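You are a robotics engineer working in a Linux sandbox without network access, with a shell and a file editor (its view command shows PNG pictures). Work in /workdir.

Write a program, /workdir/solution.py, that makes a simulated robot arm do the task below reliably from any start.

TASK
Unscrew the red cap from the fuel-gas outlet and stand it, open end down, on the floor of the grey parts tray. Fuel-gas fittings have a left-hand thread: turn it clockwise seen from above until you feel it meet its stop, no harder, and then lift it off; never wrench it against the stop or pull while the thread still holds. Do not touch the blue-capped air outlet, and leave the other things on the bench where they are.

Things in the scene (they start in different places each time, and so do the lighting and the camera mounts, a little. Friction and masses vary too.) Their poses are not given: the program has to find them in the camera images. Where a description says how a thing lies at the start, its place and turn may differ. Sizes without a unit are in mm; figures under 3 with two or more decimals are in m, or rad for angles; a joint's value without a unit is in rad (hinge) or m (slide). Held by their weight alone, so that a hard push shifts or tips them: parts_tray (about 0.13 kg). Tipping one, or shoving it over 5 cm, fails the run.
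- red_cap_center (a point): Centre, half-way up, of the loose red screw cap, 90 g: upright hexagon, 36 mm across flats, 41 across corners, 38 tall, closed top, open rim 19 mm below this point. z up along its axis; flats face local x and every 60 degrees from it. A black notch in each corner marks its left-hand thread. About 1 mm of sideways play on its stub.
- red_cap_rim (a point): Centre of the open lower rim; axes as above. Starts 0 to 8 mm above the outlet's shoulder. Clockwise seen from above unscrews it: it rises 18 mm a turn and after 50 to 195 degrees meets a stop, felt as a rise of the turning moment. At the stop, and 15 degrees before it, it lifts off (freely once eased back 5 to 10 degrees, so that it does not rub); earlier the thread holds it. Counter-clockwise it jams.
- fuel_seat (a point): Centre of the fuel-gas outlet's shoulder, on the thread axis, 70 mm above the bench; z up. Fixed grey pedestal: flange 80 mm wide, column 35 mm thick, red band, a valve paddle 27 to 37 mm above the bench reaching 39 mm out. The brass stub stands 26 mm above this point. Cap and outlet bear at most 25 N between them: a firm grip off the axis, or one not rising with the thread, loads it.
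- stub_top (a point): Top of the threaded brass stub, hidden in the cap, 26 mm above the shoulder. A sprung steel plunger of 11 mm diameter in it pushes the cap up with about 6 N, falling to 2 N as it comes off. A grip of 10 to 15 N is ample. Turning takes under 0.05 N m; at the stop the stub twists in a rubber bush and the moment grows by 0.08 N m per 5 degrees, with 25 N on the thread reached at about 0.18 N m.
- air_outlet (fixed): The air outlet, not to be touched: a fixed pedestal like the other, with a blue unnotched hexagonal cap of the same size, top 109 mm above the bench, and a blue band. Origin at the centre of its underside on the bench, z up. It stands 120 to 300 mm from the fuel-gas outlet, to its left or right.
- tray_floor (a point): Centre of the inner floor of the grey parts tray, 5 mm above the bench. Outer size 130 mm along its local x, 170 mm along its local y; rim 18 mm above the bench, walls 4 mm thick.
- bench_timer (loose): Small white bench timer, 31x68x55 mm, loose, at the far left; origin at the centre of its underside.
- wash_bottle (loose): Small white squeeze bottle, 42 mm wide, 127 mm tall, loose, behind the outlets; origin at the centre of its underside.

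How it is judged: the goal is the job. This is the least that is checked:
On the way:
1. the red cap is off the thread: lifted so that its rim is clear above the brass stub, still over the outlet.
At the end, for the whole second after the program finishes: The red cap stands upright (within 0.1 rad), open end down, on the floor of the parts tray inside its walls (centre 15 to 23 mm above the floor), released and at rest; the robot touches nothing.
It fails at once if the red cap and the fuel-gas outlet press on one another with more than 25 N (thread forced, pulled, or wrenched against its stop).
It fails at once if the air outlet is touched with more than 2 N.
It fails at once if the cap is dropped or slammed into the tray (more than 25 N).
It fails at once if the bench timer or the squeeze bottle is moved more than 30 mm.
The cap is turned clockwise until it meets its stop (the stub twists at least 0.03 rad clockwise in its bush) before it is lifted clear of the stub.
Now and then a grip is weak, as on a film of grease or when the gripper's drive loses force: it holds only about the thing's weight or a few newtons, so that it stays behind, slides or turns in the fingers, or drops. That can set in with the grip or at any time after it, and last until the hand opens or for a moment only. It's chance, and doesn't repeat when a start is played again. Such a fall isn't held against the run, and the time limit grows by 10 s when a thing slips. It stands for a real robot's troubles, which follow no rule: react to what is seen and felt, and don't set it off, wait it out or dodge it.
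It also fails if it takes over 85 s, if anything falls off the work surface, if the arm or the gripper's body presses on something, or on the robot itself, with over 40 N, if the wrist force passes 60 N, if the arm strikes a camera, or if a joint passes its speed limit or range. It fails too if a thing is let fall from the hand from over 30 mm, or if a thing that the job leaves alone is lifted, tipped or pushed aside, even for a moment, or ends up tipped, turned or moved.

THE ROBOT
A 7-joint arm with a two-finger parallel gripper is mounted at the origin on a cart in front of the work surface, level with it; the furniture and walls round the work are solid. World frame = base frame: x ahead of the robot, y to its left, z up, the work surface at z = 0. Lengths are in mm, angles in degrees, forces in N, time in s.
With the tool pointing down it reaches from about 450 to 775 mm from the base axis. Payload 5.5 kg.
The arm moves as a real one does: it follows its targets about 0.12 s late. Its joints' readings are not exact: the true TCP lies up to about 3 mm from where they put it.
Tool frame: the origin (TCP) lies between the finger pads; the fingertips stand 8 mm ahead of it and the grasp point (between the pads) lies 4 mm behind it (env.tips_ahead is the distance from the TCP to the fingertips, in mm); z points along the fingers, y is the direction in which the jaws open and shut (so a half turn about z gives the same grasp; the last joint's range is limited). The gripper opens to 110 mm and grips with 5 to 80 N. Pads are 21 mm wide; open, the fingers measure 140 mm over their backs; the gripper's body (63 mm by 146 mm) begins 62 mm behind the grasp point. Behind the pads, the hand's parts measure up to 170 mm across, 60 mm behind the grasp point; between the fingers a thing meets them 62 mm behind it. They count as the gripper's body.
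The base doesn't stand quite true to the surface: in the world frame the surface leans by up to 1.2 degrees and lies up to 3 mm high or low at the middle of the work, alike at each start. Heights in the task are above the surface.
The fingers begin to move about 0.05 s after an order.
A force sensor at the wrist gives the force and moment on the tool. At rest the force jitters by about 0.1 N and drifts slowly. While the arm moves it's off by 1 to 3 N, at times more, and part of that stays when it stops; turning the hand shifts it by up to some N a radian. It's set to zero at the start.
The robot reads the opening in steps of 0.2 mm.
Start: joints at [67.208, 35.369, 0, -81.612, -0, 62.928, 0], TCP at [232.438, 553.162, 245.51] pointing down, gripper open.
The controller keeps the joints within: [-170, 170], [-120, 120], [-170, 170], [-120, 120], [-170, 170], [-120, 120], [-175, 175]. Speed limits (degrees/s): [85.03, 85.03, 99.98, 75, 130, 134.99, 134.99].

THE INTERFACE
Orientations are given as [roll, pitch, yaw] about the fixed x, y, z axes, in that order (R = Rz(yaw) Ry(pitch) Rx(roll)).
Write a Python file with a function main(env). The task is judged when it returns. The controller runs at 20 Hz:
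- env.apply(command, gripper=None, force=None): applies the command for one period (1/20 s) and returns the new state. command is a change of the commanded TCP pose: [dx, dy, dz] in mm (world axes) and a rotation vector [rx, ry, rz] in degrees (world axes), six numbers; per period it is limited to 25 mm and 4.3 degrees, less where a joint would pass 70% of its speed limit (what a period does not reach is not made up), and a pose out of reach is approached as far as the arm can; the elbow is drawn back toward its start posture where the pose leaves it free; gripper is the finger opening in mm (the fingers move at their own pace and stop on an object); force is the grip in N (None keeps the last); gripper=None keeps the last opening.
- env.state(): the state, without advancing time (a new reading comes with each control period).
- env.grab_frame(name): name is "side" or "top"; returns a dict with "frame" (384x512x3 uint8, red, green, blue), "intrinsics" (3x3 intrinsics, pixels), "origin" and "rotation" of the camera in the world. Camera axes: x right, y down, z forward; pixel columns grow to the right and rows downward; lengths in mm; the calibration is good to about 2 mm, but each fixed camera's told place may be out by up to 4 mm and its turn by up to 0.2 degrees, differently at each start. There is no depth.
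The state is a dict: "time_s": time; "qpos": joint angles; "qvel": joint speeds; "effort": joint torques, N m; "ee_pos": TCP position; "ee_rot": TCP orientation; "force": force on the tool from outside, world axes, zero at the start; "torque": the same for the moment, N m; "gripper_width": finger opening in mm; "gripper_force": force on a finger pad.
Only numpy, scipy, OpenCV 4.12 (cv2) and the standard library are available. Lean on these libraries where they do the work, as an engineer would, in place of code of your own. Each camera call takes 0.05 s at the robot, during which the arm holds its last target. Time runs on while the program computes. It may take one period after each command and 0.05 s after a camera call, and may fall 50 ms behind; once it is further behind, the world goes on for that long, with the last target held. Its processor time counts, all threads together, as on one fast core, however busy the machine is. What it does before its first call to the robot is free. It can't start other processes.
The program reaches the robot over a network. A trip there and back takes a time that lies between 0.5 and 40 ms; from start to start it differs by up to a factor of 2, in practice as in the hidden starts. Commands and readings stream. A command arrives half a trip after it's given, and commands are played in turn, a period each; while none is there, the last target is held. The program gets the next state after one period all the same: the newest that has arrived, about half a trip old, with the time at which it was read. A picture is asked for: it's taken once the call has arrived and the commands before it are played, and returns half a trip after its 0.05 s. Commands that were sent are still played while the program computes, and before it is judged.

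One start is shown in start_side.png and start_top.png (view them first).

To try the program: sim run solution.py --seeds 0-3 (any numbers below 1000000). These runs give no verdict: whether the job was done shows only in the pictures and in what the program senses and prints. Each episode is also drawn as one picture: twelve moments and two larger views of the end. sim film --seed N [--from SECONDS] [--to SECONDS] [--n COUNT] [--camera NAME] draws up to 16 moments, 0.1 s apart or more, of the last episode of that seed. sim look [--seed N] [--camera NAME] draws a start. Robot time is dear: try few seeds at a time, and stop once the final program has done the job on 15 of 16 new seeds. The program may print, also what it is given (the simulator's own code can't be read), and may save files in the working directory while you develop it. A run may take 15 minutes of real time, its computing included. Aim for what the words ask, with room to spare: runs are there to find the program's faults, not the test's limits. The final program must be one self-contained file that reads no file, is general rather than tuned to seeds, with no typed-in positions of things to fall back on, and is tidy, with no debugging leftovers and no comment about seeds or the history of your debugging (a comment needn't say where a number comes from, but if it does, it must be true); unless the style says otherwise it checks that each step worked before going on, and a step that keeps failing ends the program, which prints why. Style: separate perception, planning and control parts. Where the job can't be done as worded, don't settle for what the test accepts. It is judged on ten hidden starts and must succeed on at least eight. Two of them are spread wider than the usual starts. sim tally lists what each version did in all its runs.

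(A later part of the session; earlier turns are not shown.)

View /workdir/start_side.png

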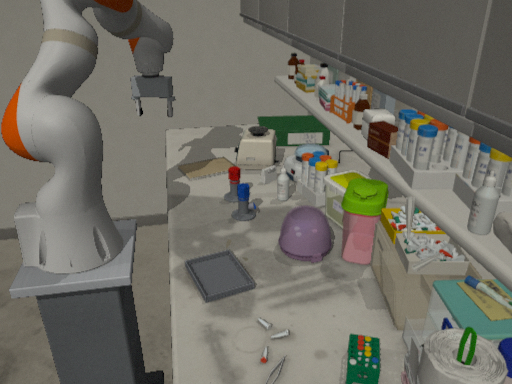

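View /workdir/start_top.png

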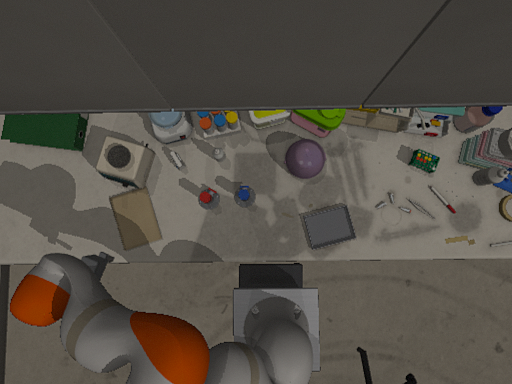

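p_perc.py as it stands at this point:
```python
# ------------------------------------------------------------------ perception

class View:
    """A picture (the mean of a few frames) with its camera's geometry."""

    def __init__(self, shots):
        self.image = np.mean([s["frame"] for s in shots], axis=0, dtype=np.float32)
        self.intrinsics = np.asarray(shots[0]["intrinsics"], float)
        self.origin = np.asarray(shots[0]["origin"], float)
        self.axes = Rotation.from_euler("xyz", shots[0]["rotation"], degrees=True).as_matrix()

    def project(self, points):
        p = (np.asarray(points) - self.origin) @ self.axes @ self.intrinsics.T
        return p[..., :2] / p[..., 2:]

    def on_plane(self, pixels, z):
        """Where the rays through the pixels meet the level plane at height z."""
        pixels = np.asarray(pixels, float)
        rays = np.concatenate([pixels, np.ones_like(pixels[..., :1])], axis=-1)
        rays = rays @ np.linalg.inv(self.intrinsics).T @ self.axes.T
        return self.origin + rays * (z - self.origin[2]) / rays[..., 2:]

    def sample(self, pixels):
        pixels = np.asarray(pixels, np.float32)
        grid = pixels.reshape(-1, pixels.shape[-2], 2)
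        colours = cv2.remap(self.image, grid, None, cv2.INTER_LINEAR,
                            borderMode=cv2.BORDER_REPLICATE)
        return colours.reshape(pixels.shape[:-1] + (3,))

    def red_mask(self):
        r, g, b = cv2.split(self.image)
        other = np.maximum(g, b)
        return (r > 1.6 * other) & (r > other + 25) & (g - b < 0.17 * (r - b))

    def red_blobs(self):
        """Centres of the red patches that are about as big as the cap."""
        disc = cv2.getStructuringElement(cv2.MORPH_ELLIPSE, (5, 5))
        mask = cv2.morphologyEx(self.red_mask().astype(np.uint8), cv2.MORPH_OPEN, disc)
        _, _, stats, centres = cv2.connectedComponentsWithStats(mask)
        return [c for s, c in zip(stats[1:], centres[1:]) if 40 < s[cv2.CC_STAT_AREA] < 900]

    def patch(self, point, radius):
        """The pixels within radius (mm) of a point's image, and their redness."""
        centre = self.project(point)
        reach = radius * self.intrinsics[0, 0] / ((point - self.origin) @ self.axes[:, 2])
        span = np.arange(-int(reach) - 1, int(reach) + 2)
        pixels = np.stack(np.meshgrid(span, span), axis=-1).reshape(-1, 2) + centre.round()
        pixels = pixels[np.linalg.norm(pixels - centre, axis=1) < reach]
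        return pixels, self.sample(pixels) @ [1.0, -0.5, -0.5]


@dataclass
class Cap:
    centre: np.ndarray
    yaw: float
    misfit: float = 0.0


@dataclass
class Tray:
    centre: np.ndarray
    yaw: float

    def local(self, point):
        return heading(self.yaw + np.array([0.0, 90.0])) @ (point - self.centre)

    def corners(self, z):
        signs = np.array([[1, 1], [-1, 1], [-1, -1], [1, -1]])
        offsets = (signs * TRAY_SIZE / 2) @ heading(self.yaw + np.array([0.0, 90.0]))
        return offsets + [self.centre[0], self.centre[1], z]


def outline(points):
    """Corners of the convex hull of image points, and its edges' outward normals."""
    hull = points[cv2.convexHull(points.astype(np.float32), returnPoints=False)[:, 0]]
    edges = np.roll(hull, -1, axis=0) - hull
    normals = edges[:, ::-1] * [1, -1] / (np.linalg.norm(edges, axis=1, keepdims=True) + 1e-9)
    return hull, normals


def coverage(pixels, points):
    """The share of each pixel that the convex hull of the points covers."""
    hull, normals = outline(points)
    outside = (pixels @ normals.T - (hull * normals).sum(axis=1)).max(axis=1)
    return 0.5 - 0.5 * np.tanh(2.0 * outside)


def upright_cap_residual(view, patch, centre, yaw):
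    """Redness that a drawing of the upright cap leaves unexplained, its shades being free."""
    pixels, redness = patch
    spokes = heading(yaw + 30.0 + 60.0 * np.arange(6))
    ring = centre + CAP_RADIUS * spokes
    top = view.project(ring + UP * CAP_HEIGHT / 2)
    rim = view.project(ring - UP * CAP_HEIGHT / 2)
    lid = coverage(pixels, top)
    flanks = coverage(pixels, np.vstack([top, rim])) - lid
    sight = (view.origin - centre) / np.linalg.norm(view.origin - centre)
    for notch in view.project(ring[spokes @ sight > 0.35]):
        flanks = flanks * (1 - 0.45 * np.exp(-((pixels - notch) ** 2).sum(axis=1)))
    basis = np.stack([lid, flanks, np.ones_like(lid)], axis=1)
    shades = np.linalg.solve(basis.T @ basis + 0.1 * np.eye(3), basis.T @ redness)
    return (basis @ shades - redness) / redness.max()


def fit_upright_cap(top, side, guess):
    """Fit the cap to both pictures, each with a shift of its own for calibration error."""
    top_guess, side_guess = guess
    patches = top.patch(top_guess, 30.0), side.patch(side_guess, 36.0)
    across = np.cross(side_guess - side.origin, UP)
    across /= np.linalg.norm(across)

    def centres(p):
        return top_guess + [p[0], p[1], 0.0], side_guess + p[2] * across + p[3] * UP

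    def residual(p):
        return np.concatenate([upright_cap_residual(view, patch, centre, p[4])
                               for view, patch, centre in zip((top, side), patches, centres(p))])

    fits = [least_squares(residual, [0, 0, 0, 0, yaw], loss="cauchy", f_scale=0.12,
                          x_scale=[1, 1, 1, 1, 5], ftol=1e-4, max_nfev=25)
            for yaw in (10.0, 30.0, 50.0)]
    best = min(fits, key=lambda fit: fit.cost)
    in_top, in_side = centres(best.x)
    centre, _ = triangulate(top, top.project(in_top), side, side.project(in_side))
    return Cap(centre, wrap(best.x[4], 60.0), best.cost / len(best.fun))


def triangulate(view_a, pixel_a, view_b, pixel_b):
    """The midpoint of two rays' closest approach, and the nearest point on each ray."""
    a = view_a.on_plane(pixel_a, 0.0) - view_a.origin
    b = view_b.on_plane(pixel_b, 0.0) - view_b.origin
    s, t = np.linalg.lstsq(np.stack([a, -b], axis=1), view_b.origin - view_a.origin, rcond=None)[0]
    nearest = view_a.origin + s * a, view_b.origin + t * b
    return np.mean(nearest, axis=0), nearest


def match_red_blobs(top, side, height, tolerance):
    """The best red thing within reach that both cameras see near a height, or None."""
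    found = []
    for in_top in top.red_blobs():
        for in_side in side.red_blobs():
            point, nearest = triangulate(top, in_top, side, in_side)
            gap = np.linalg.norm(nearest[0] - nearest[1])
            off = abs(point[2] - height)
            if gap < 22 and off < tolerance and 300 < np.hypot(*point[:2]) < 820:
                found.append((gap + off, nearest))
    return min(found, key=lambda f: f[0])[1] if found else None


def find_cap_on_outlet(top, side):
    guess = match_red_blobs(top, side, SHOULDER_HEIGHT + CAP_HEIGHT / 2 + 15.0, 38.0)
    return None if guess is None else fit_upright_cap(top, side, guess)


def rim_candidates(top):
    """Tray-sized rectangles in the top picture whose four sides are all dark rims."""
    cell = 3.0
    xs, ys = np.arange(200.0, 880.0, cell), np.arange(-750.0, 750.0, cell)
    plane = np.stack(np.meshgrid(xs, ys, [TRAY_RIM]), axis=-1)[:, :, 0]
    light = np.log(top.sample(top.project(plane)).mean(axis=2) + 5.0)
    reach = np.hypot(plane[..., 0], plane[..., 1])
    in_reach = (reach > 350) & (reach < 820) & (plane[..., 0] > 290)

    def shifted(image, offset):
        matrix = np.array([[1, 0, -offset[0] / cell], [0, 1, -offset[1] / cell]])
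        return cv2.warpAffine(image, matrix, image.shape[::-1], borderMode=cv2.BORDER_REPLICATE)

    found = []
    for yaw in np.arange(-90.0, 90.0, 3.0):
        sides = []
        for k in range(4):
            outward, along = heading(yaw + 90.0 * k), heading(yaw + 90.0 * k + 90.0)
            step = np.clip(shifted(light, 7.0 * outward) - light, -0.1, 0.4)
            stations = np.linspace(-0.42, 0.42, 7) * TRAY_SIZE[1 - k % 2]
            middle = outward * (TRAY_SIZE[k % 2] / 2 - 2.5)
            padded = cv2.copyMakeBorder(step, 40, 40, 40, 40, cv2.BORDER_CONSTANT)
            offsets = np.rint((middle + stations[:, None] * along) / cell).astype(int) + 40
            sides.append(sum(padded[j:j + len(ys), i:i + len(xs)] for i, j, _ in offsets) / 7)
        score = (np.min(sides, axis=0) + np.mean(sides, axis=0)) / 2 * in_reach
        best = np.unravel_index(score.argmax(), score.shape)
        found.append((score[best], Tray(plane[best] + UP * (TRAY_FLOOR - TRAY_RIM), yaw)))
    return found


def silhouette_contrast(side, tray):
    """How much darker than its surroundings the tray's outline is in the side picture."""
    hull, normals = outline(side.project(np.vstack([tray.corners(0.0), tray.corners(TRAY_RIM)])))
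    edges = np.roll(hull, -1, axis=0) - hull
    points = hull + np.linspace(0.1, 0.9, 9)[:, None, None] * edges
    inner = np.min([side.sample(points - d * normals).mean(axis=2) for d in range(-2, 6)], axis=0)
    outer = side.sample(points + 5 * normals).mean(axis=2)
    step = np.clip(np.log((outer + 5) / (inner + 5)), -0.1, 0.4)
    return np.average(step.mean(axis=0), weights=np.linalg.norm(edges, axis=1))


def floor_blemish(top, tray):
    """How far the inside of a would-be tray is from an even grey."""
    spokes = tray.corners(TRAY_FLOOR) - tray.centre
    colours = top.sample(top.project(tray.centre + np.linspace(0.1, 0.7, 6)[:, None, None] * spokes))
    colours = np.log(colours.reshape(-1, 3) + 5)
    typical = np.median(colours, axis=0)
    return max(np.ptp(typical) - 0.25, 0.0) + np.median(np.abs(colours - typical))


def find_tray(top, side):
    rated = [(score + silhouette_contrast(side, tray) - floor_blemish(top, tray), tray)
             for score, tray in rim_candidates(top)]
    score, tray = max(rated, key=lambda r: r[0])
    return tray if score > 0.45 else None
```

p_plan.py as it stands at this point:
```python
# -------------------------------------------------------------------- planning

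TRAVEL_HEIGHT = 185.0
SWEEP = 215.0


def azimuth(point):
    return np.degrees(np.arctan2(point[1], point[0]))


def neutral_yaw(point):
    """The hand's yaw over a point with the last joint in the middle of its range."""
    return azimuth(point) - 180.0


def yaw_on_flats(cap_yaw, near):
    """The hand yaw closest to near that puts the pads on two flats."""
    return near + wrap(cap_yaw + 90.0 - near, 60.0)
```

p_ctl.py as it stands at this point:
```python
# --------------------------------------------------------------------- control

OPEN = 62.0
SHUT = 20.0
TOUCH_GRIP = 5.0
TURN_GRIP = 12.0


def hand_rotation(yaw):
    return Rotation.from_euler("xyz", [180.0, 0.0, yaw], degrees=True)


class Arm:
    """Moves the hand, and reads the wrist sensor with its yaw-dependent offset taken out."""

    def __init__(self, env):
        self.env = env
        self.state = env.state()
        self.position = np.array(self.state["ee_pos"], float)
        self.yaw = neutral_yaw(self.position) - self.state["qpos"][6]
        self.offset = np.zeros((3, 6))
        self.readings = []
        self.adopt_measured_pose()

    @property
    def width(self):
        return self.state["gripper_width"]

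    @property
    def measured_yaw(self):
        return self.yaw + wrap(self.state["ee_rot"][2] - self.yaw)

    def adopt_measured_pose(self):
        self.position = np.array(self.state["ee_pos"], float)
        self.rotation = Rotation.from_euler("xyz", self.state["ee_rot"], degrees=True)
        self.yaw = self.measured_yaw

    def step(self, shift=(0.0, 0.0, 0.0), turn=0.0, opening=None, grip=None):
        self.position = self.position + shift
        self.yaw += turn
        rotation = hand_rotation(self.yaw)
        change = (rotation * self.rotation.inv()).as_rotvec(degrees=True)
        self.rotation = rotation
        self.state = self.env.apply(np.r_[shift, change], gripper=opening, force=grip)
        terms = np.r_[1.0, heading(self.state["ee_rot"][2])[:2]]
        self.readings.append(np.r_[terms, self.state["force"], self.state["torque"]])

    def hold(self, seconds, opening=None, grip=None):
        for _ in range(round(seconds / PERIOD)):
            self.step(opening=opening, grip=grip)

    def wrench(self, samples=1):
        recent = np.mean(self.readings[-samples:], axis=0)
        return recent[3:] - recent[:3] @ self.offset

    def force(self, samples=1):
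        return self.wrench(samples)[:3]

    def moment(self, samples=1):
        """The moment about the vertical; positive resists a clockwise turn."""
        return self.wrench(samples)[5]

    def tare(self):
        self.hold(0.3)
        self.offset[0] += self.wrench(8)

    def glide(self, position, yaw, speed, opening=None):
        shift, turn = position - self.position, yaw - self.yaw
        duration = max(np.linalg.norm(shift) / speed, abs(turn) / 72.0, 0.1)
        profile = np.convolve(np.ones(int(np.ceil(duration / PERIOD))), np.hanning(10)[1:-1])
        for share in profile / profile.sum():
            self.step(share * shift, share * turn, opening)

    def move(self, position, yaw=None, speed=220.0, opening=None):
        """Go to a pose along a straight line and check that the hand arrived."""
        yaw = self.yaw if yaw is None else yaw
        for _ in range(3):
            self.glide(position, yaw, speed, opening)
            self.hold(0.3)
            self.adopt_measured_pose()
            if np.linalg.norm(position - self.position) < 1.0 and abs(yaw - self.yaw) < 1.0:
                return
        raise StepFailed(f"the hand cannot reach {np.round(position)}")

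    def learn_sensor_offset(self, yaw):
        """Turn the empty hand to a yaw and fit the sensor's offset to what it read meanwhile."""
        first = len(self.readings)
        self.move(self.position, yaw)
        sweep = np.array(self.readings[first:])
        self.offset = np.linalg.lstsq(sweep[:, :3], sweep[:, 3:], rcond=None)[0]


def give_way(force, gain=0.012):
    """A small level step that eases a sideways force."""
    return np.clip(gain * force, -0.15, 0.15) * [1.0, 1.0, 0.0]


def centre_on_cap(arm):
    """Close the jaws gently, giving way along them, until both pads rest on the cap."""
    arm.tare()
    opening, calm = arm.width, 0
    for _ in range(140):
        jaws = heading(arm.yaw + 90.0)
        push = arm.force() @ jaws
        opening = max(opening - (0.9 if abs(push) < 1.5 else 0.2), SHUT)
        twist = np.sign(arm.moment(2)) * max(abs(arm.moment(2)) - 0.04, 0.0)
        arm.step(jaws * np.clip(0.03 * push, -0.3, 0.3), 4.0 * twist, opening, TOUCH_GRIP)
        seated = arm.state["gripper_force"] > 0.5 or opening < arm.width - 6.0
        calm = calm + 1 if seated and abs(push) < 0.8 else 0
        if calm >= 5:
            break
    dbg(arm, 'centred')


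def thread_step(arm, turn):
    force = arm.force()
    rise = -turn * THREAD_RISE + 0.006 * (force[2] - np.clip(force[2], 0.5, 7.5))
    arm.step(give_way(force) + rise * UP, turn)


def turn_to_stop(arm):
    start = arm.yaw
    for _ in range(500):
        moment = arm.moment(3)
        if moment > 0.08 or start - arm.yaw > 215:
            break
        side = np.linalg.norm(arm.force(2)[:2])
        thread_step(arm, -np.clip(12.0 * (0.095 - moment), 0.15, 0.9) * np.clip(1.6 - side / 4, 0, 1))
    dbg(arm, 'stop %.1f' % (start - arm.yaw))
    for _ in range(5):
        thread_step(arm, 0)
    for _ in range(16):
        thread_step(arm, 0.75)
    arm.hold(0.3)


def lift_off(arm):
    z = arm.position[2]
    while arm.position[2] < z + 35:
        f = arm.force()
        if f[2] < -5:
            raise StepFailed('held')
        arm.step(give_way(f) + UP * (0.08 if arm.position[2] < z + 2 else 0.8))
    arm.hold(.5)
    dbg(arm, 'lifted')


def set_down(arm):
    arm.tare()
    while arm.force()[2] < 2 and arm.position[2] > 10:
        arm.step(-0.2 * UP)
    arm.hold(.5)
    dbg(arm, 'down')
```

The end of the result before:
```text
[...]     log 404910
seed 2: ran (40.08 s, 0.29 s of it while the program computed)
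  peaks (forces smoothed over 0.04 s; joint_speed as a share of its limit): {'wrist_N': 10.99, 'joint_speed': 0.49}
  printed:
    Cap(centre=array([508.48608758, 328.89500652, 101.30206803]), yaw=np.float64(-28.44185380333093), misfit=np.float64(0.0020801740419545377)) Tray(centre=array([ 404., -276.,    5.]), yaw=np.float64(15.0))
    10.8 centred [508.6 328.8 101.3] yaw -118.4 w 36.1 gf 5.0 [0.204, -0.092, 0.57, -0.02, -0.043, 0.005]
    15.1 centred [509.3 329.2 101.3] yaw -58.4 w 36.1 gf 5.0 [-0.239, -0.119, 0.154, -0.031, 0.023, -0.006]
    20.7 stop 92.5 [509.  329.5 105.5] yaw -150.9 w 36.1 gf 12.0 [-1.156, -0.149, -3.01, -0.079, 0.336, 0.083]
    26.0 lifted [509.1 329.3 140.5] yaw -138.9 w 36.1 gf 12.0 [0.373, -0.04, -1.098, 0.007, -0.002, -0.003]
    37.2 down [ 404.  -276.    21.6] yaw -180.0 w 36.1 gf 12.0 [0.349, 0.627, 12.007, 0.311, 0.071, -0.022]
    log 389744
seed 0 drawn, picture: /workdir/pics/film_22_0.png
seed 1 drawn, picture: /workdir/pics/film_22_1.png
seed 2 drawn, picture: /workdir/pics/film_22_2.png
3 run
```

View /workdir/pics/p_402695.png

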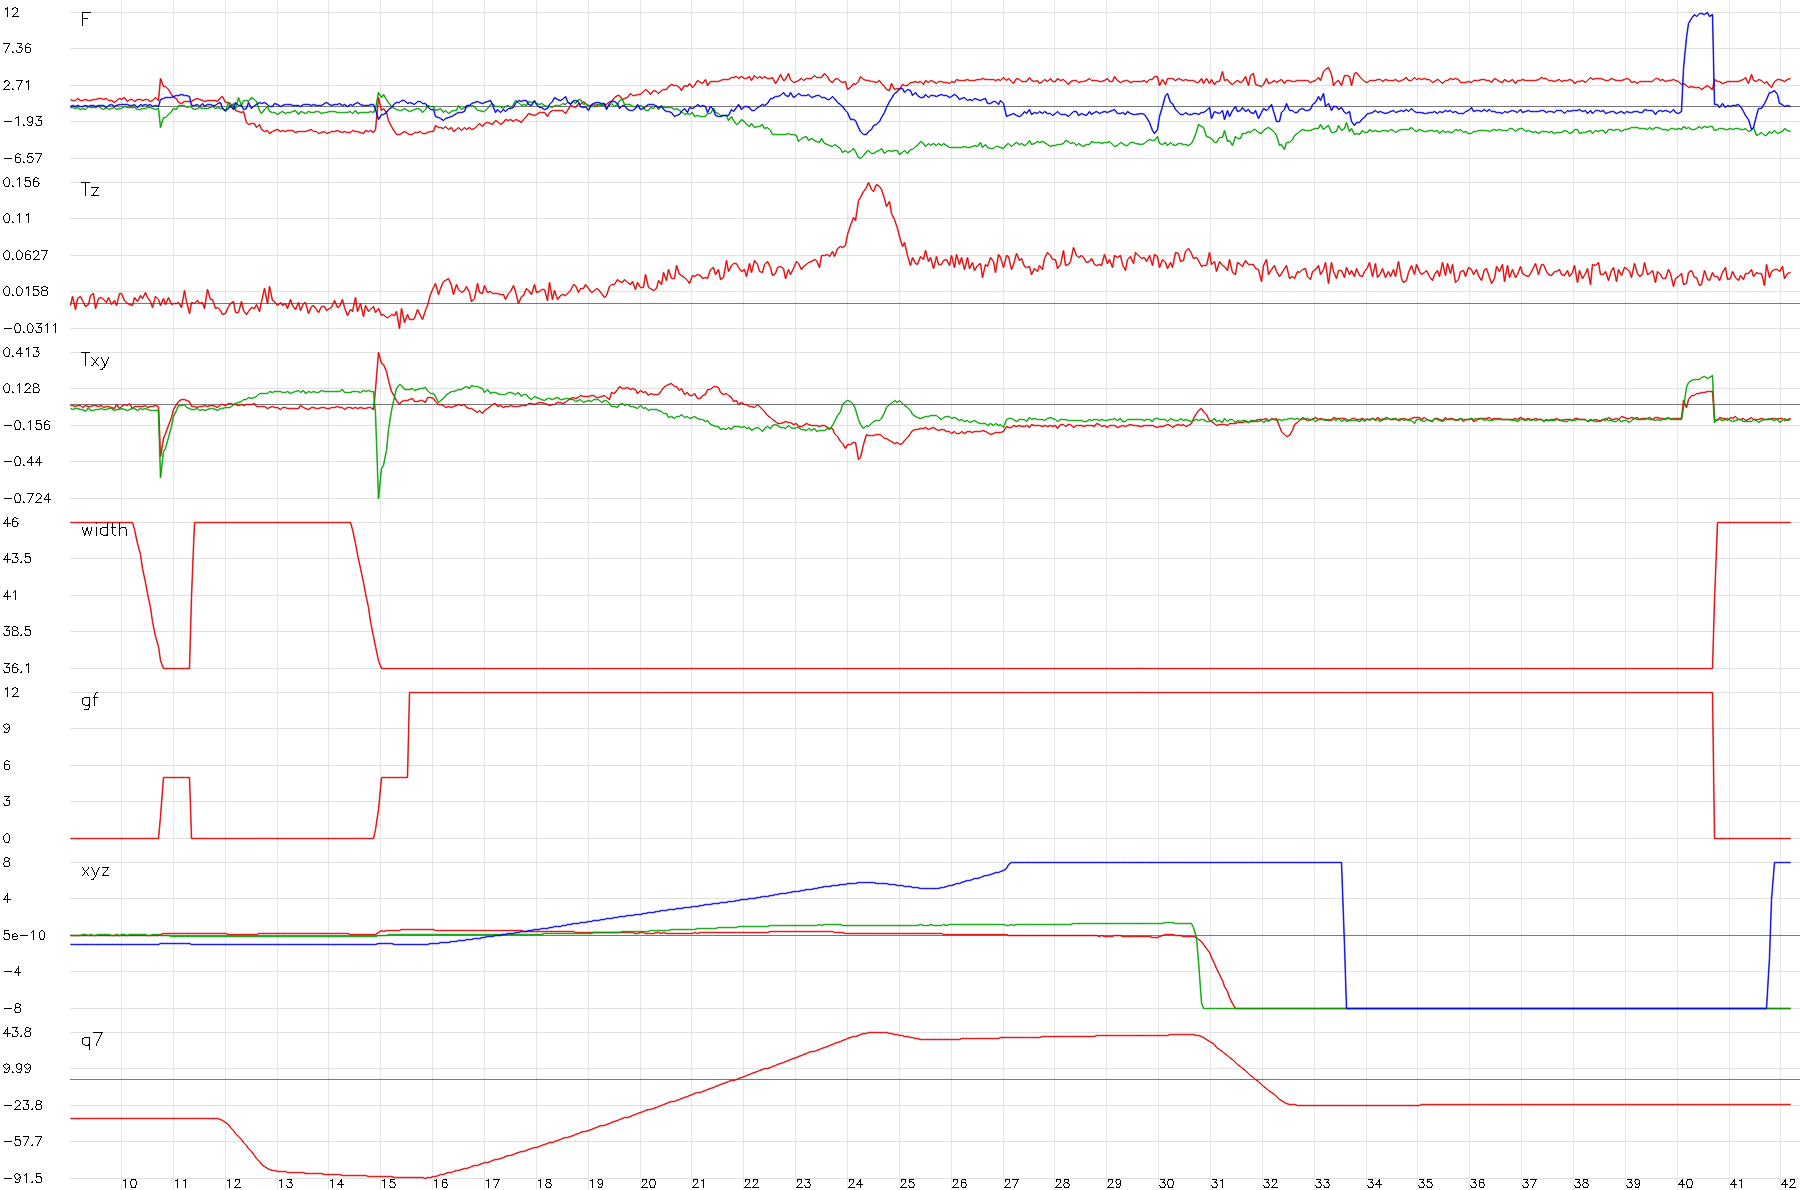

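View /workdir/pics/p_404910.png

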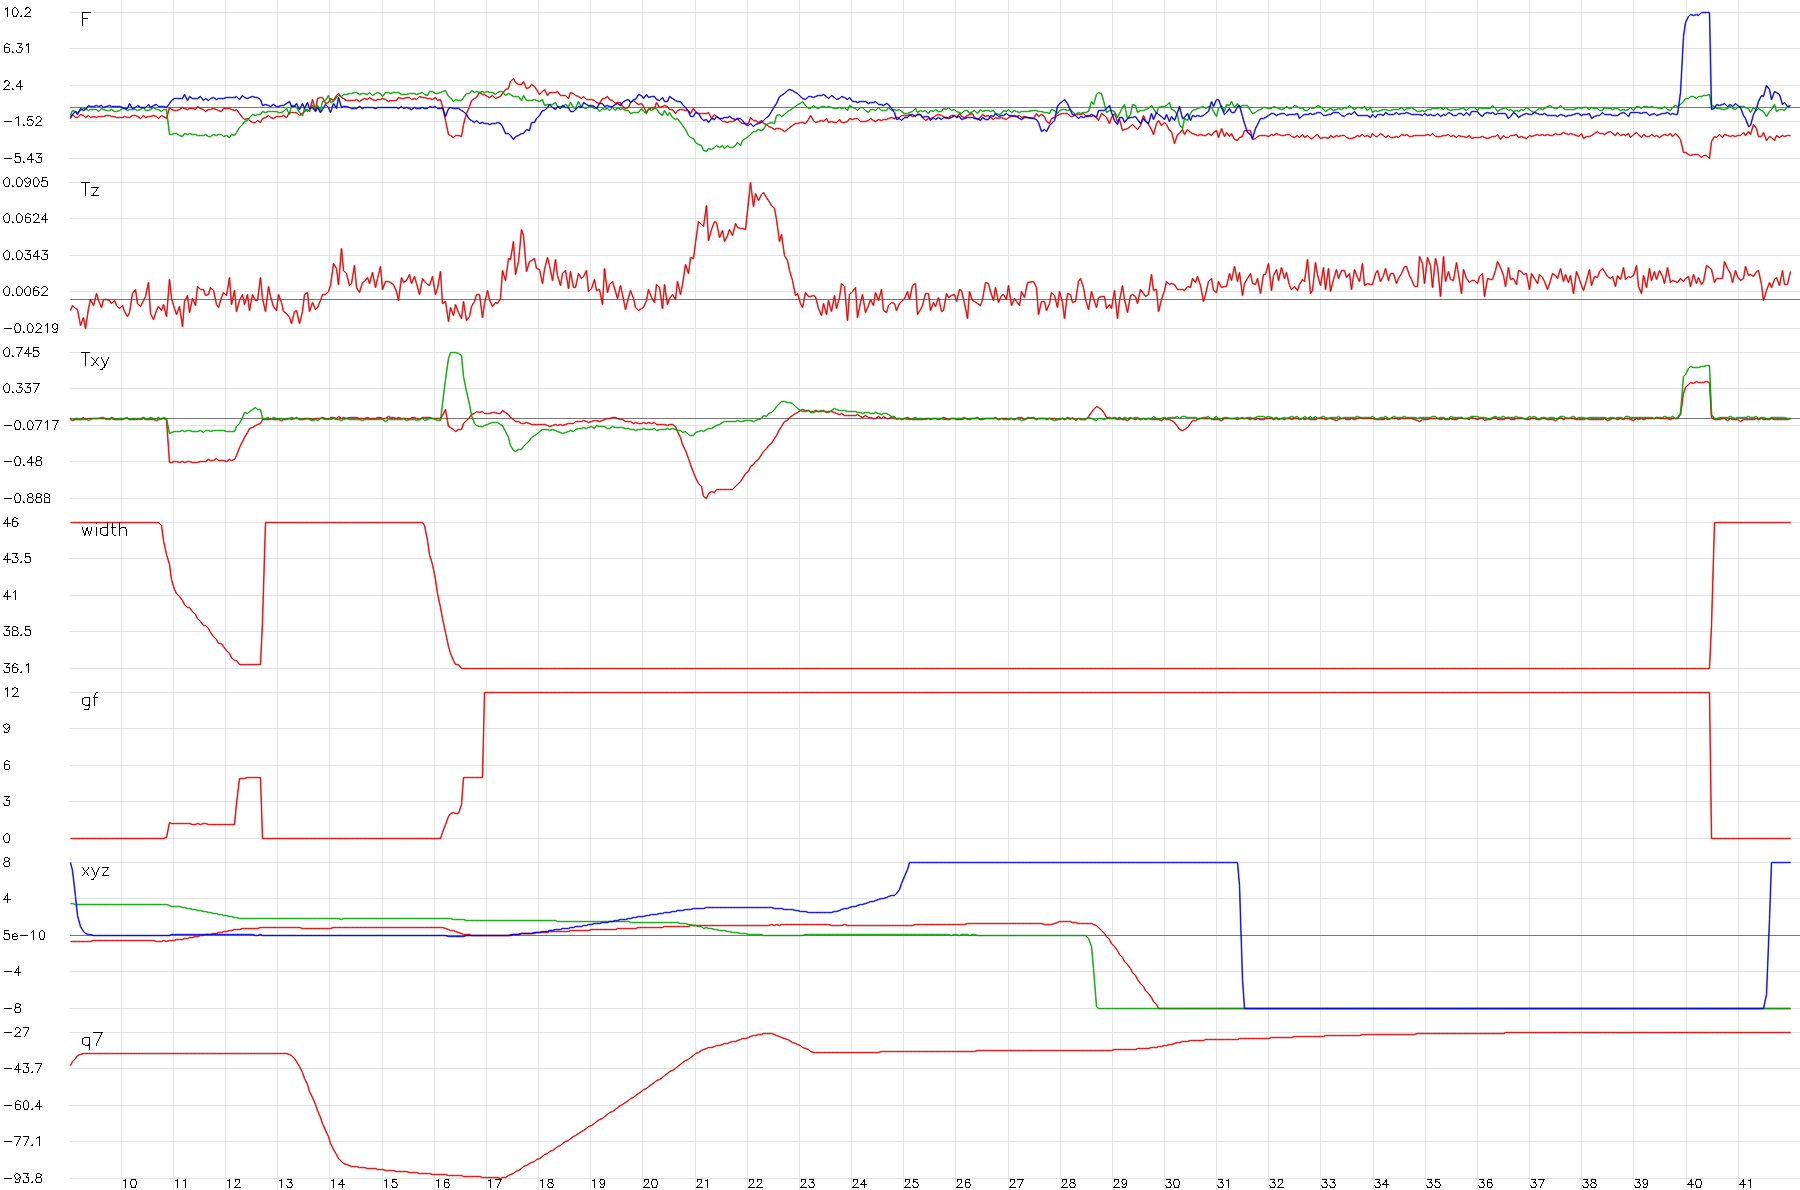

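```bash
cd /workdir; python3 - <<'E'
s=open('p_perc.py').read()
s=s.replace('''class View:''','''def is_red(colours):
    r, g, b = np.moveaxis(colours, -1, 0)
    other = np.maximum(g, b)
    return (r > 1.6 * other) & (r > other + 20) & (g - b < 0.17 * (r - b))


class View:''',1)
a=s.index('    def red_mask'); b=s.index('    def red_blobs'); s=s[:a]+s[b:]
s=s.replace('self.red_mask()','is_red(self.image)')
s=s.replace('''def rim_candidates''','''def cap_rim_height(side, near):
    """Height of the lower rim of an upright cap on the vertical through near, or None."""
    bearing = azimuth(side.origin - near)
    levels = np.arange(-90.0, 40.0, 0.5)
    front = near + 0.5 * CAP_FLATS * heading(bearing)
    row = front + np.arange(-24.0, 25.0)[:, None] * heading(bearing + 90.0)
    red = is_red(side.sample(side.project(row + levels[:, None, None] * UP))).sum(axis=1) >= 5
    starts, ends = np.flatnonzero(np.diff(np.r_[0, red, 0])).reshape(-1, 2).T
    if not red.any() or (ends - starts).max() < 30:
        return None
    return near[2] + levels[starts[(ends - starts).argmax()]]


def rim_candidates''',1)
open('p_perc.py','w').write(s)
open('p_head.py','a').write('''def azimuth(point):
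    return np.degrees(np.arctan2(point[1], point[0]))


''')
s=open('p_ctl.py').read()
s=s[:s.index('    def glide')].replace('OPEN = 62.0','OPEN = 64.0').replace('TURN_GRIP = 12.0','FIRM_GRIP = 12.0\nSTOP_MOMENT = 0.075\nEASE_BACK = 12.0')
s+='''    def glide(self, position, yaw, speed, opening):
        path = swing_path(self.position, position, yaw - self.yaw, speed)
        for shift, turn in zip(*path):
            self.step(shift, turn, opening)
            if np.linalg.norm(self.force(2)) > 22.0:
                raise StepFailed(f"the hand ran into something at {np.round(self.position)}")

    def move(self, position, yaw=None, speed=220.0, opening=None):
        """Go to a pose and check that the hand arrived."""
        yaw = self.yaw if yaw is None else yaw
        for _ in range(3):
            self.glide(position, yaw, speed, opening)
            self.hold(0.3)
            self.adopt_measured_pose()
            if np.linalg.norm(position - self.position) < 2.0 and abs(yaw - self.yaw) < 1.0:
                return
        raise StepFailed(f"the hand cannot reach {np.round(position)}")

    def move_to_height(self, z, speed=150.0):
        self.move(at_height(self.position, z), speed=speed)

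    def learn_sensor_offset(self, yaw):
        """Turn the empty hand to a yaw and fit the sensor's offset to what it read meanwhile."""
        first = len(self.readings)
        self.move(self.position, yaw)
        sweep = np.array(self.readings[first:])
        self.offset = np.linalg.lstsq(sweep[:, :3], sweep[:, 3:], rcond=None)[0]

    def release(self, opening=OPEN):
        for _ in range(40):
            self.step(opening=opening)
            if self.width > opening - 2.0:
                return self.hold(0.15)
        raise StepFailed("the gripper does not open")

    def look(self, camera, frames=1):
        return View([self.env.grab_frame(camera) for _ in range(frames)])


def has_cap(arm):
    return arm.width > CAP_FLATS - 4.0


def grip_is_sound(arm):
    """Both pads lie flat on the cap and press as hard as they were told to."""
    return abs(arm.width - CAP_FLATS) < 1.4 and arm.state["gripper_force"] > 0.6 * FIRM_GRIP


def give_way(force):
    """A small level step that eases a sideways force."""
    return np.clip(0.012 * force, -0.15, 0.15) * [1.0, 1.0, 0.0]


def untwist(arm):
    """A small turn that eases a moment about the vertical."""
    moment = arm.moment(2)
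    return 5.0 * (moment - np.clip(moment, -0.03, 0.03))


def centre_on_cap(arm):
    """Close the jaws gently, giving way along them, until both pads rest on the cap."""
    arm.tare()
    opening, calm = arm.width, 0
    for _ in range(160):
        jaws = heading(arm.yaw + 90.0)
        push = arm.force() @ jaws
        opening = max(opening - (0.9 if abs(push) < 1.5 else 0.25), SHUT)
        arm.step(jaws * np.clip(0.03 * push, -0.3, 0.3), untwist(arm), opening, TOUCH_GRIP)
        seated = arm.state["gripper_force"] > 0.6 * TOUCH_GRIP or opening < arm.width - 8.0
        calm = calm + 1 if seated and abs(push) < 0.9 and abs(arm.moment(2)) < 0.045 else 0
        if calm >= 5 or not has_cap(arm):
            return has_cap(arm)
    return False


def grip_cap(arm):
    if not centre_on_cap(arm):
        return False
    for _ in range(6):
        arm.step(give_way(arm.force()), untwist(arm), SHUT, FIRM_GRIP)
    return grip_is_sound(arm)


def follow_thread(arm, turn):
    """Turn by one step, rising with the thread and leaning very lightly on the plunger."""
    force = arm.force()
    rise = -turn * THREAD_RISE + 0.006 * (force[2] - np.clip(force[2], 0.5, 6.0))
    arm.step(give_way(force) + rise * UP, turn)


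def turn_to_stop(arm, last_yaw):
    """Turn clockwise until the moment rises, then ease back. False if the grip fails first."""
    for count in range(500):
        if not grip_is_sound(arm) or np.linalg.norm(arm.force(2)) > 12.0:
            return False
        moment = arm.moment(3)
        if moment > STOP_MOMENT:
            for turn in [0.0] * 4 + [EASE_BACK / 16] * 16 + [0.0] * 4:
                follow_thread(arm, turn)
            return True
        if arm.yaw < last_yaw:
            break
        pace = np.clip(12.0 * (STOP_MOMENT + 0.015 - moment), 0.15, min(0.9, 0.2 + 0.07 * count))
        sideways = np.linalg.norm(arm.force(2)[:2])
        follow_thread(arm, -pace * np.clip(1.6 - sideways / 4.0, 0.0, 1.0))
    raise StepFailed("no stop was felt within the length of the thread")


def draw_up(arm, distance, pace):
    """Rise along the stub. Gives back and returns False at the first sign of a hold."""
    for _ in range(round(distance / pace)):
        force = arm.force()
        if force[2] < -4.5:
            arm.step(-5 * pace * UP)
            return False
        arm.step(give_way(force) + pace * UP, untwist(arm))
    return True


def lower_until_supported(arm, lowest):
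    """Lower the held cap slowly until something carries its weight."""
    arm.hold(0.15)
    hanging = arm.force(6)[2]
    while arm.position[2] > lowest and has_cap(arm):
        arm.step(-0.2 * UP)
        if arm.force()[2] - hanging > 1.5 or arm.force(12)[2] - hanging > 0.75:
            arm.step(0.6 * UP)
            arm.hold(0.15)
            for _ in range(14):
                arm.step(np.clip(0.015 * (arm.force()[2] - hanging - 2.5), -0.05, 0.1) * UP)
            if arm.force(5)[2] - hanging > 1.2:
                return True
    return False


'''
s=s.replace(" or arm.force(12)[2] - hanging > 0.75","")
open('p_ctl.py','w').write(s)
E
cat > p_plan.py <<'E'
# -------------------------------------------------------------------- planning

TRAVEL_HEIGHT = 185.0
LONGEST_TURN = 220.0
SHORTEST_TURN = 35.0
NEAREST_REACH = 450.0


def at_height(point, z):
    return np.array([point[0], point[1], z])


def neutral_yaw(point):
    """The hand's yaw over a point with the last joint in the middle of its range."""
    return azimuth(point) - 180.0


def yaw_on_flats(cap, near):
    """The hand yaw closest to near that puts the pads on two flats."""
    return near + wrap(cap.yaw + 90.0 - near, 60.0)


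def axis_from_touches(touches):
    """Where the mid-planes of two grips, each a (position, yaw), cross."""
    jaws = np.array([heading(yaw + 90.0)[:2] for _, yaw in touches])
    offsets = [jaw @ position[:2] for jaw, (position, _) in zip(jaws, touches)]
    return at_height(np.linalg.solve(jaws, offsets), touches[-1][0][2])


def place_pose(tray):
    """A reachable spot on the tray's floor, and a yaw that keeps the hand within its outline."""
    shortfall = np.clip(NEAREST_REACH - np.hypot(*tray.centre[:2]), 0.0, 20.0)
    spot = tray.centre + shortfall * heading(azimuth(tray.centre))
    return spot, neutral_yaw(spot) + wrap(tray.yaw - neutral_yaw(spot), 180.0)


def swing_path(start, goal, turn, speed):
    """Smooth shifts and turns, one a period, that swing round the base and so stay in reach."""
    duration = max(np.linalg.norm(goal - start) / speed, abs(turn) / 72.0, PERIOD)
    shares = np.convolve(np.ones(int(np.ceil(duration / PERIOD))), np.hanning(11)[1:-1])
    shares /= shares.sum()
    first, last = (np.array([np.hypot(*p[:2]), azimuth(p), p[2]]) for p in (start, goal))
    radius, angle, z = (first + np.cumsum(shares)[:, None] * (last - first)).T
    points = radius[:, None] * heading(angle) + z[:, None] * UP
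    return np.diff(np.vstack([start, points]), axis=0), shares * turn


E
cat > p_job.py <<'E'
# --------------------------------------------------------------------- the job

TRIES = 4


def survey(arm):
    for _ in range(TRIES):
        top, side = arm.look("top", 3), arm.look("side", 3)
        cap, tray = find_cap_on_outlet(top, side), find_tray(top, side)
        if cap and tray:
            return cap, tray
    raise StepFailed("the parts tray was not found" if cap else "the red cap was not found")


def take_hold(arm, position, yaw):
    """Open the hand and grip the cap afresh at a pose."""
    for correction in (0.0, 0.0, -20.0, 20.0):
        arm.release(54.0)
        arm.move(position, yaw + correction, speed=60.0)
        if grip_cap(arm):
            return
        dbg(arm, 'bad grip')
    raise StepFailed("the fingers get no sound grip on the cap's flats")


def grip_on_axis(arm, cap):
    """Find the thread's axis by touching two pairs of flats, and grip the cap there."""
    yaw = yaw_on_flats(cap, neutral_yaw(cap.centre) + LONGEST_TURN / 2)
    arm.move(at_height(cap.centre, TRAVEL_HEIGHT), yaw - LONGEST_TURN, opening=OPEN)
    arm.learn_sensor_offset(yaw)
    arm.move(cap.centre, yaw - 60.0, speed=100.0)
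    touches = []
    if centre_on_cap(arm):
        touches.append((arm.position, arm.yaw))
    dbg(arm, 'touch')
    arm.release()
    arm.move(arm.position, arm.yaw + 60.0)
    gripped = grip_cap(arm)
    dbg(arm, 'grip')
    if has_cap(arm):
        touches.append((arm.position, arm.yaw))
    axis = axis_from_touches(touches) if len(touches) == 2 else arm.position
    if not gripped or np.linalg.norm(axis - arm.position) > 0.8:
        take_hold(arm, axis, arm.yaw)


def unscrew(arm, first_yaw):
    for _ in range(TRIES):
        met = turn_to_stop(arm, first_yaw - LONGEST_TURN)
        dbg(arm, 'turn %s %.1f' % (met, first_yaw - arm.yaw + EASE_BACK))
        if met and first_yaw - arm.yaw + EASE_BACK > SHORTEST_TURN:
            return
        print("The grip slipped or the cap bound while turning; gripping again.")
        take_hold(arm, arm.position, arm.yaw)
    raise StepFailed("the cap could not be turned to its stop")


def overhang(arm):
    """How far the cap's rim is seen below the TCP, or None if the cap is not seen."""
    arm.hold(0.15)
    rim = cap_rim_height(arm.look("side"), arm.position)
    dbg(arm, 'overhang %s' % (None if rim is None else round(arm.position[2] - rim, 1)))
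    return None if rim is None else arm.position[2] - rim


def cap_came_along(arm, before):
    now = overhang(arm)
    return grip_is_sound(arm) and (before is None or now is None or now - before < 5.5)


def take_off(arm):
    """Unscrew the gripped cap and lift it clear, checking that it follows the hand."""
    first_yaw = arm.yaw
    at_stop = False
    for _ in range(TRIES):
        if not at_stop:
            unscrew(arm, first_yaw)
        seat, yaw, hang = arm.position, arm.yaw, overhang(arm)
        at_stop = draw_up(arm, 2.0, 0.08)
        if at_stop and all(draw_up(arm, distance, pace) and cap_came_along(arm, hang)
                           for distance, pace in ((9.0, 0.5), (32.0, 1.0))):
            return
        print("The cap did not come up with the hand; gripping again.")
        if at_stop:
            lower_until_supported(arm, seat[2])
        arm.release(54.0)
        now = overhang(arm)
        if hang is not None and now is not None:
            seat = at_height(seat, max(seat[2], arm.position[2] - now + hang))
        take_hold(arm, seat, yaw)
    raise StepFailed("the cap could not be lifted off its stub")


def deliver(arm, tray):
    """Carry the cap to the tray and stand it on the floor; stops early if the cap is lost."""
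    spot, yaw = place_pose(tray)
    route = ((at_height(arm.position, TRAVEL_HEIGHT), arm.yaw, 120.0),
             (at_height(spot, TRAVEL_HEIGHT), yaw, 240.0),
             (spot + 58.0 * UP, yaw, 150.0))
    for leg in route:
        arm.move(*leg)
        if not has_cap(arm):
            print("The cap slipped out of the hand.")
            return
    hang = overhang(arm)
    if hang is not None:
        arm.move_to_height(spot[2] + max(hang, CAP_HEIGHT / 2) + 11.0, speed=60.0)
    if not lower_until_supported(arm, spot[2] - 2.0):
        print("The tray's floor was not felt through the cap.")
    dbg(arm, 'down')
    arm.release()


def do_job(arm):
    lookout = arm.position, arm.yaw
    cap, tray = survey(arm)
    dbg(arm, '%s %.1f tray %s' % (cap.centre.round(1), cap.yaw, tray.centre))
    grip_on_axis(arm, cap)
    take_off(arm)
    deliver(arm, tray)
    arm.move_to_height(TRAVEL_HEIGHT)
    arm.move(*lookout, speed=350.0)
    arm.look("top", 2), arm.look("side", 2)


def main(env):
    try:
        do_job(Arm(env))
        print("The cap stands in the tray.")
    except StepFailed as failure:
        print(f"Stopped: {failure}.")
E
cat > mk.sh <<'E'
cat p_head.py p_perc.py p_plan.py p_ctl.py p_job.py > x.py; grep -v '^ *dbg(' x.py > solution.py; cat p_log.py >> x.py
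E
sh mk.sh; sim run x.py --seeds 9-14
```

```text
seed 9: stopped at 0.49 s: the program stopped with an error, or used up its computing time (0.49 s)
  peaks (forces smoothed over 0.04 s; joint_speed as a share of its limit): {'wrist_N': 0.03, 'joint_speed': 0.0}
  printed:
    numpy/_core/fromnumeric.py:3860: RuntimeWarning: Mean of empty slice.
      return _methods._mean(a, axis=axis, dtype=dtype,
    numpy/_core/_methods.py:144: RuntimeWarning: invalid value encountered in scalar divide
      ret = ret.dtype.type(ret / rcount)
    Traceback (most recent call last):
      File "/workdir/x.py", line 662, in main
        try: _main(e)
             ~~~~~^^^
      File "/workdir/x.py", line 646, in main
        do_job(Arm(env))
        ~~~~~~^^^^^^^^^^
      File "/workdir/x.py", line 635, in do_job
        dbg(arm, '%s %.1f tray %s' % (cap.centre.round(1), cap.yaw, tray.centre))
        ~~~^^^^^^^^^^^^^^^^^^^^^^^^^^^^^^^^^^^^^^^^^^^^^^^^^^^^^^^^^^^^^^^^^^^^^^
      File "/workdir/x.py", line 667, in dbg
        print('%.1f'%arm.state['time_s'],m,arm.position.round(1),'yaw %.1f w %.1f gf %.1f'%(arm.yaw,arm.width,arm.state['gripper_force']),arm.wrench(4).round(3).tolist())
                                                                                                                                          ~~~~~~~~~~^^^
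      File "/workdir/x.py", line 371, in wrench
        return recent[3:] - recent[:3] @ self.offset
               ~~~~~~^^^^
    IndexError: invalid index to scalar variable.
    log 377088
seed 10: stopped at 0.48 s: the program stopped with an error, or used up its computing time (0.48 s)
  peaks (forces smoothed over 0.04 s; joint_speed as a share of its limit): {'wrist_N': 0.03, 'joint_speed': 0.0}
  printed:
    numpy/_core/fromnumeric.py:3860: RuntimeWarning: Mean of empty slice.
      return _methods._mean(a, axis=axis, dtype=dtype,
    numpy/_core/_methods.py:144: RuntimeWarning: invalid value encountered in scalar divide
      ret = ret.dtype.type(ret / rcount)
    Traceback (most recent call last):
      File "/workdir/x.py", line 662, in main
        try: _main(e)
             ~~~~~^^^
      File "/workdir/x.py", line 646, in main
        do_job(Arm(env))
        ~~~~~~^^^^^^^^^^
      File "/workdir/x.py", line 635, in do_job
        dbg(arm, '%s %.1f tray %s' % (cap.centre.round(1), cap.yaw, tray.centre))
        ~~~^^^^^^^^^^^^^^^^^^^^^^^^^^^^^^^^^^^^^^^^^^^^^^^^^^^^^^^^^^^^^^^^^^^^^^
      File "/workdir/x.py", line 667, in dbg
        print('%.1f'%arm.state['time_s'],m,arm.position.round(1),'yaw %.1f w %.1f gf %.1f'%(arm.yaw,arm.width,arm.state['gripper_force']),arm.wrench(4).round(3).tolist())
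                                                                                                                                          ~~~~~~~~~~^^^
      File "/workdir/x.py", line 371, in wrench
        return recent[3:] - recent[:3] @ self.offset
               ~~~~~~^^^^
    IndexError: invalid index to scalar variable.
    log 393296
seed 11: stopped at 0.47 s: the program stopped with an error, or used up its computing time (0.47 s)
  peaks (forces smoothed over 0.04 s; joint_speed as a share of its limit): {'wrist_N': 0.03, 'joint_speed': 0.0}
  printed:
    numpy/_core/fromnumeric.py:3860: RuntimeWarning: Mean of empty slice.
      return _methods._mean(a, axis=axis, dtype=dtype,
    numpy/_core/_methods.py:144: RuntimeWarning: invalid value encountered in scalar divide
      ret = ret.dtype.type(ret / rcount)
    Traceback (most recent call last):
      File "/workdir/x.py", line 662, in main
        try: _main(e)
             ~~~~~^^^
      File "/workdir/x.py", line 646, in main
        do_job(Arm(env))
        ~~~~~~^^^^^^^^^^
      File "/workdir/x.py", line 635, in do_job
        dbg(arm, '%s %.1f tray %s' % (cap.centre.round(1), cap.yaw, tray.centre))
        ~~~^^^^^^^^^^^^^^^^^^^^^^^^^^^^^^^^^^^^^^^^^^^^^^^^^^^^^^^^^^^^^^^^^^^^^^
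      File "/workdir/x.py", line 667, in dbg
        print('%.1f'%arm.state['time_s'],m,arm.position.round(1),'yaw %.1f w %.1f gf %.1f'%(arm.yaw,arm.width,arm.state['gripper_force']),arm.wrench(4).round(3).tolist())
                                                                                                                                          ~~~~~~~~~~^^^
      File "/workdir/x.py", line 371, in wrench
        return recent[3:] - recent[:3] @ self.offset
               ~~~~~~^^^^
    IndexError: invalid index to scalar variable.
    log 382456
seed 12: stopped at 0.48 s: the program stopped with an error, or used up its computing time (0.48 s)
  peaks (forces smoothed over 0.04 s; joint_speed as a share of its limit): {'wrist_N': 0.03, 'joint_speed': 0.0}
  printed:
    numpy/_core/fromnumeric.py:3860: RuntimeWarning: Mean of empty slice.
      return _methods._mean(a, axis=axis, dtype=dtype,
    numpy/_core/_methods.py:144: RuntimeWarning: invalid value encountered in scalar divide
      ret = ret.dtype.type(ret / rcount)
    Traceback (most recent call last):
      File "/workdir/x.py", line 662, in main
        try: _main(e)
             ~~~~~^^^
      File "/workdir/x.py", line 646, in main
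        do_job(Arm(env))
        ~~~~~~^^^^^^^^^^
      File "/workdir/x.py", line 635, in do_job
        dbg(arm, '%s %.1f tray %s' % (cap.centre.round(1), cap.yaw, tray.centre))
        ~~~^^^^^^^^^^^^^^^^^^^^^^^^^^^^^^^^^^^^^^^^^^^^^^^^^^^^^^^^^^^^^^^^^^^^^^
      File "/workdir/x.py", line 667, in dbg
        print('%.1f'%arm.state['time_s'],m,arm.position.round(1),'yaw %.1f w %.1f gf %.1f'%(arm.yaw,arm.width,arm.state['gripper_force']),arm.wrench(4).round(3).tolist())
                                                                                                                                          ~~~~~~~~~~^^^
      File "/workdir/x.py", line 371, in wrench
        return recent[3:] - recent[:3] @ self.offset
               ~~~~~~^^^^
    IndexError: invalid index to scalar variable.
    log 386473
seed 13: stopped at 0.45 s: the program stopped with an error, or used up its computing time (0.45 s)
  peaks (forces smoothed over 0.04 s; joint_speed as a share of its limit): {'wrist_N': 0.03, 'joint_speed': 0.0}
  printed:
    numpy/_core/fromnumeric.py:3860: RuntimeWarning: Mean of empty slice.
      return _methods._mean(a, axis=axis, dtype=dtype,
    numpy/_core/_methods.py:144: RuntimeWarning: invalid value encountered in scalar divide
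      ret = ret.dtype.type(ret / rcount)
    Traceback (most recent call last):
      File "/workdir/x.py", line 662, in main
        try: _main(e)
             ~~~~~^^^
      File "/workdir/x.py", line 646, in main
        do_job(Arm(env))
        ~~~~~~^^^^^^^^^^
      File "/workdir/x.py", line 635, in do_job
        dbg(arm, '%s %.1f tray %s' % (cap.centre.round(1), cap.yaw, tray.centre))
        ~~~^^^^^^^^^^^^^^^^^^^^^^^^^^^^^^^^^^^^^^^^^^^^^^^^^^^^^^^^^^^^^^^^^^^^^^
      File "/workdir/x.py", line 667, in dbg
        print('%.1f'%arm.state['time_s'],m,arm.position.round(1),'yaw %.1f w %.1f gf %.1f'%(arm.yaw,arm.width,arm.state['gripper_force']),arm.wrench(4).round(3).tolist())
                                                                                                                                          ~~~~~~~~~~^^^
      File "/workdir/x.py", line 371, in wrench
        return recent[3:] - recent[:3] @ self.offset
               ~~~~~~^^^^
    IndexError: invalid index to scalar variable.
    log 404325
seed 14: stopped at 0.48 s: the program stopped with an error, or used up its computing time (0.48 s)
  peaks (forces smoothed over 0.04 s; joint_speed as a share of its limit): {'wrist_N': 0.03, 'joint_speed': 0.0}
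  printed:
    numpy/_core/fromnumeric.py:3860: RuntimeWarning: Mean of empty slice.
      return _methods._mean(a, axis=axis, dtype=dtype,
    numpy/_core/_methods.py:144: RuntimeWarning: invalid value encountered in scalar divide
      ret = ret.dtype.type(ret / rcount)
    Traceback (most recent call last):
      File "/workdir/x.py", line 662, in main
        try: _main(e)
             ~~~~~^^^
      File "/workdir/x.py", line 646, in main
        do_job(Arm(env))
        ~~~~~~^^^^^^^^^^
      File "/workdir/x.py", line 635, in do_job
        dbg(arm, '%s %.1f tray %s' % (cap.centre.round(1), cap.yaw, tray.centre))
        ~~~^^^^^^^^^^^^^^^^^^^^^^^^^^^^^^^^^^^^^^^^^^^^^^^^^^^^^^^^^^^^^^^^^^^^^^
      File "/workdir/x.py", line 667, in dbg
        print('%.1f'%arm.state['time_s'],m,arm.position.round(1),'yaw %.1f w %.1f gf %.1f'%(arm.yaw,arm.width,arm.state['gripper_force']),arm.wrench(4).round(3).tolist())
                                                                                                                                          ~~~~~~~~~~^^^
      File "/workdir/x.py", line 371, in wrench
        return recent[3:] - recent[:3] @ self.offset
               ~~~~~~^^^^
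    IndexError: invalid index to scalar variable.
    log 380485
6 run
```

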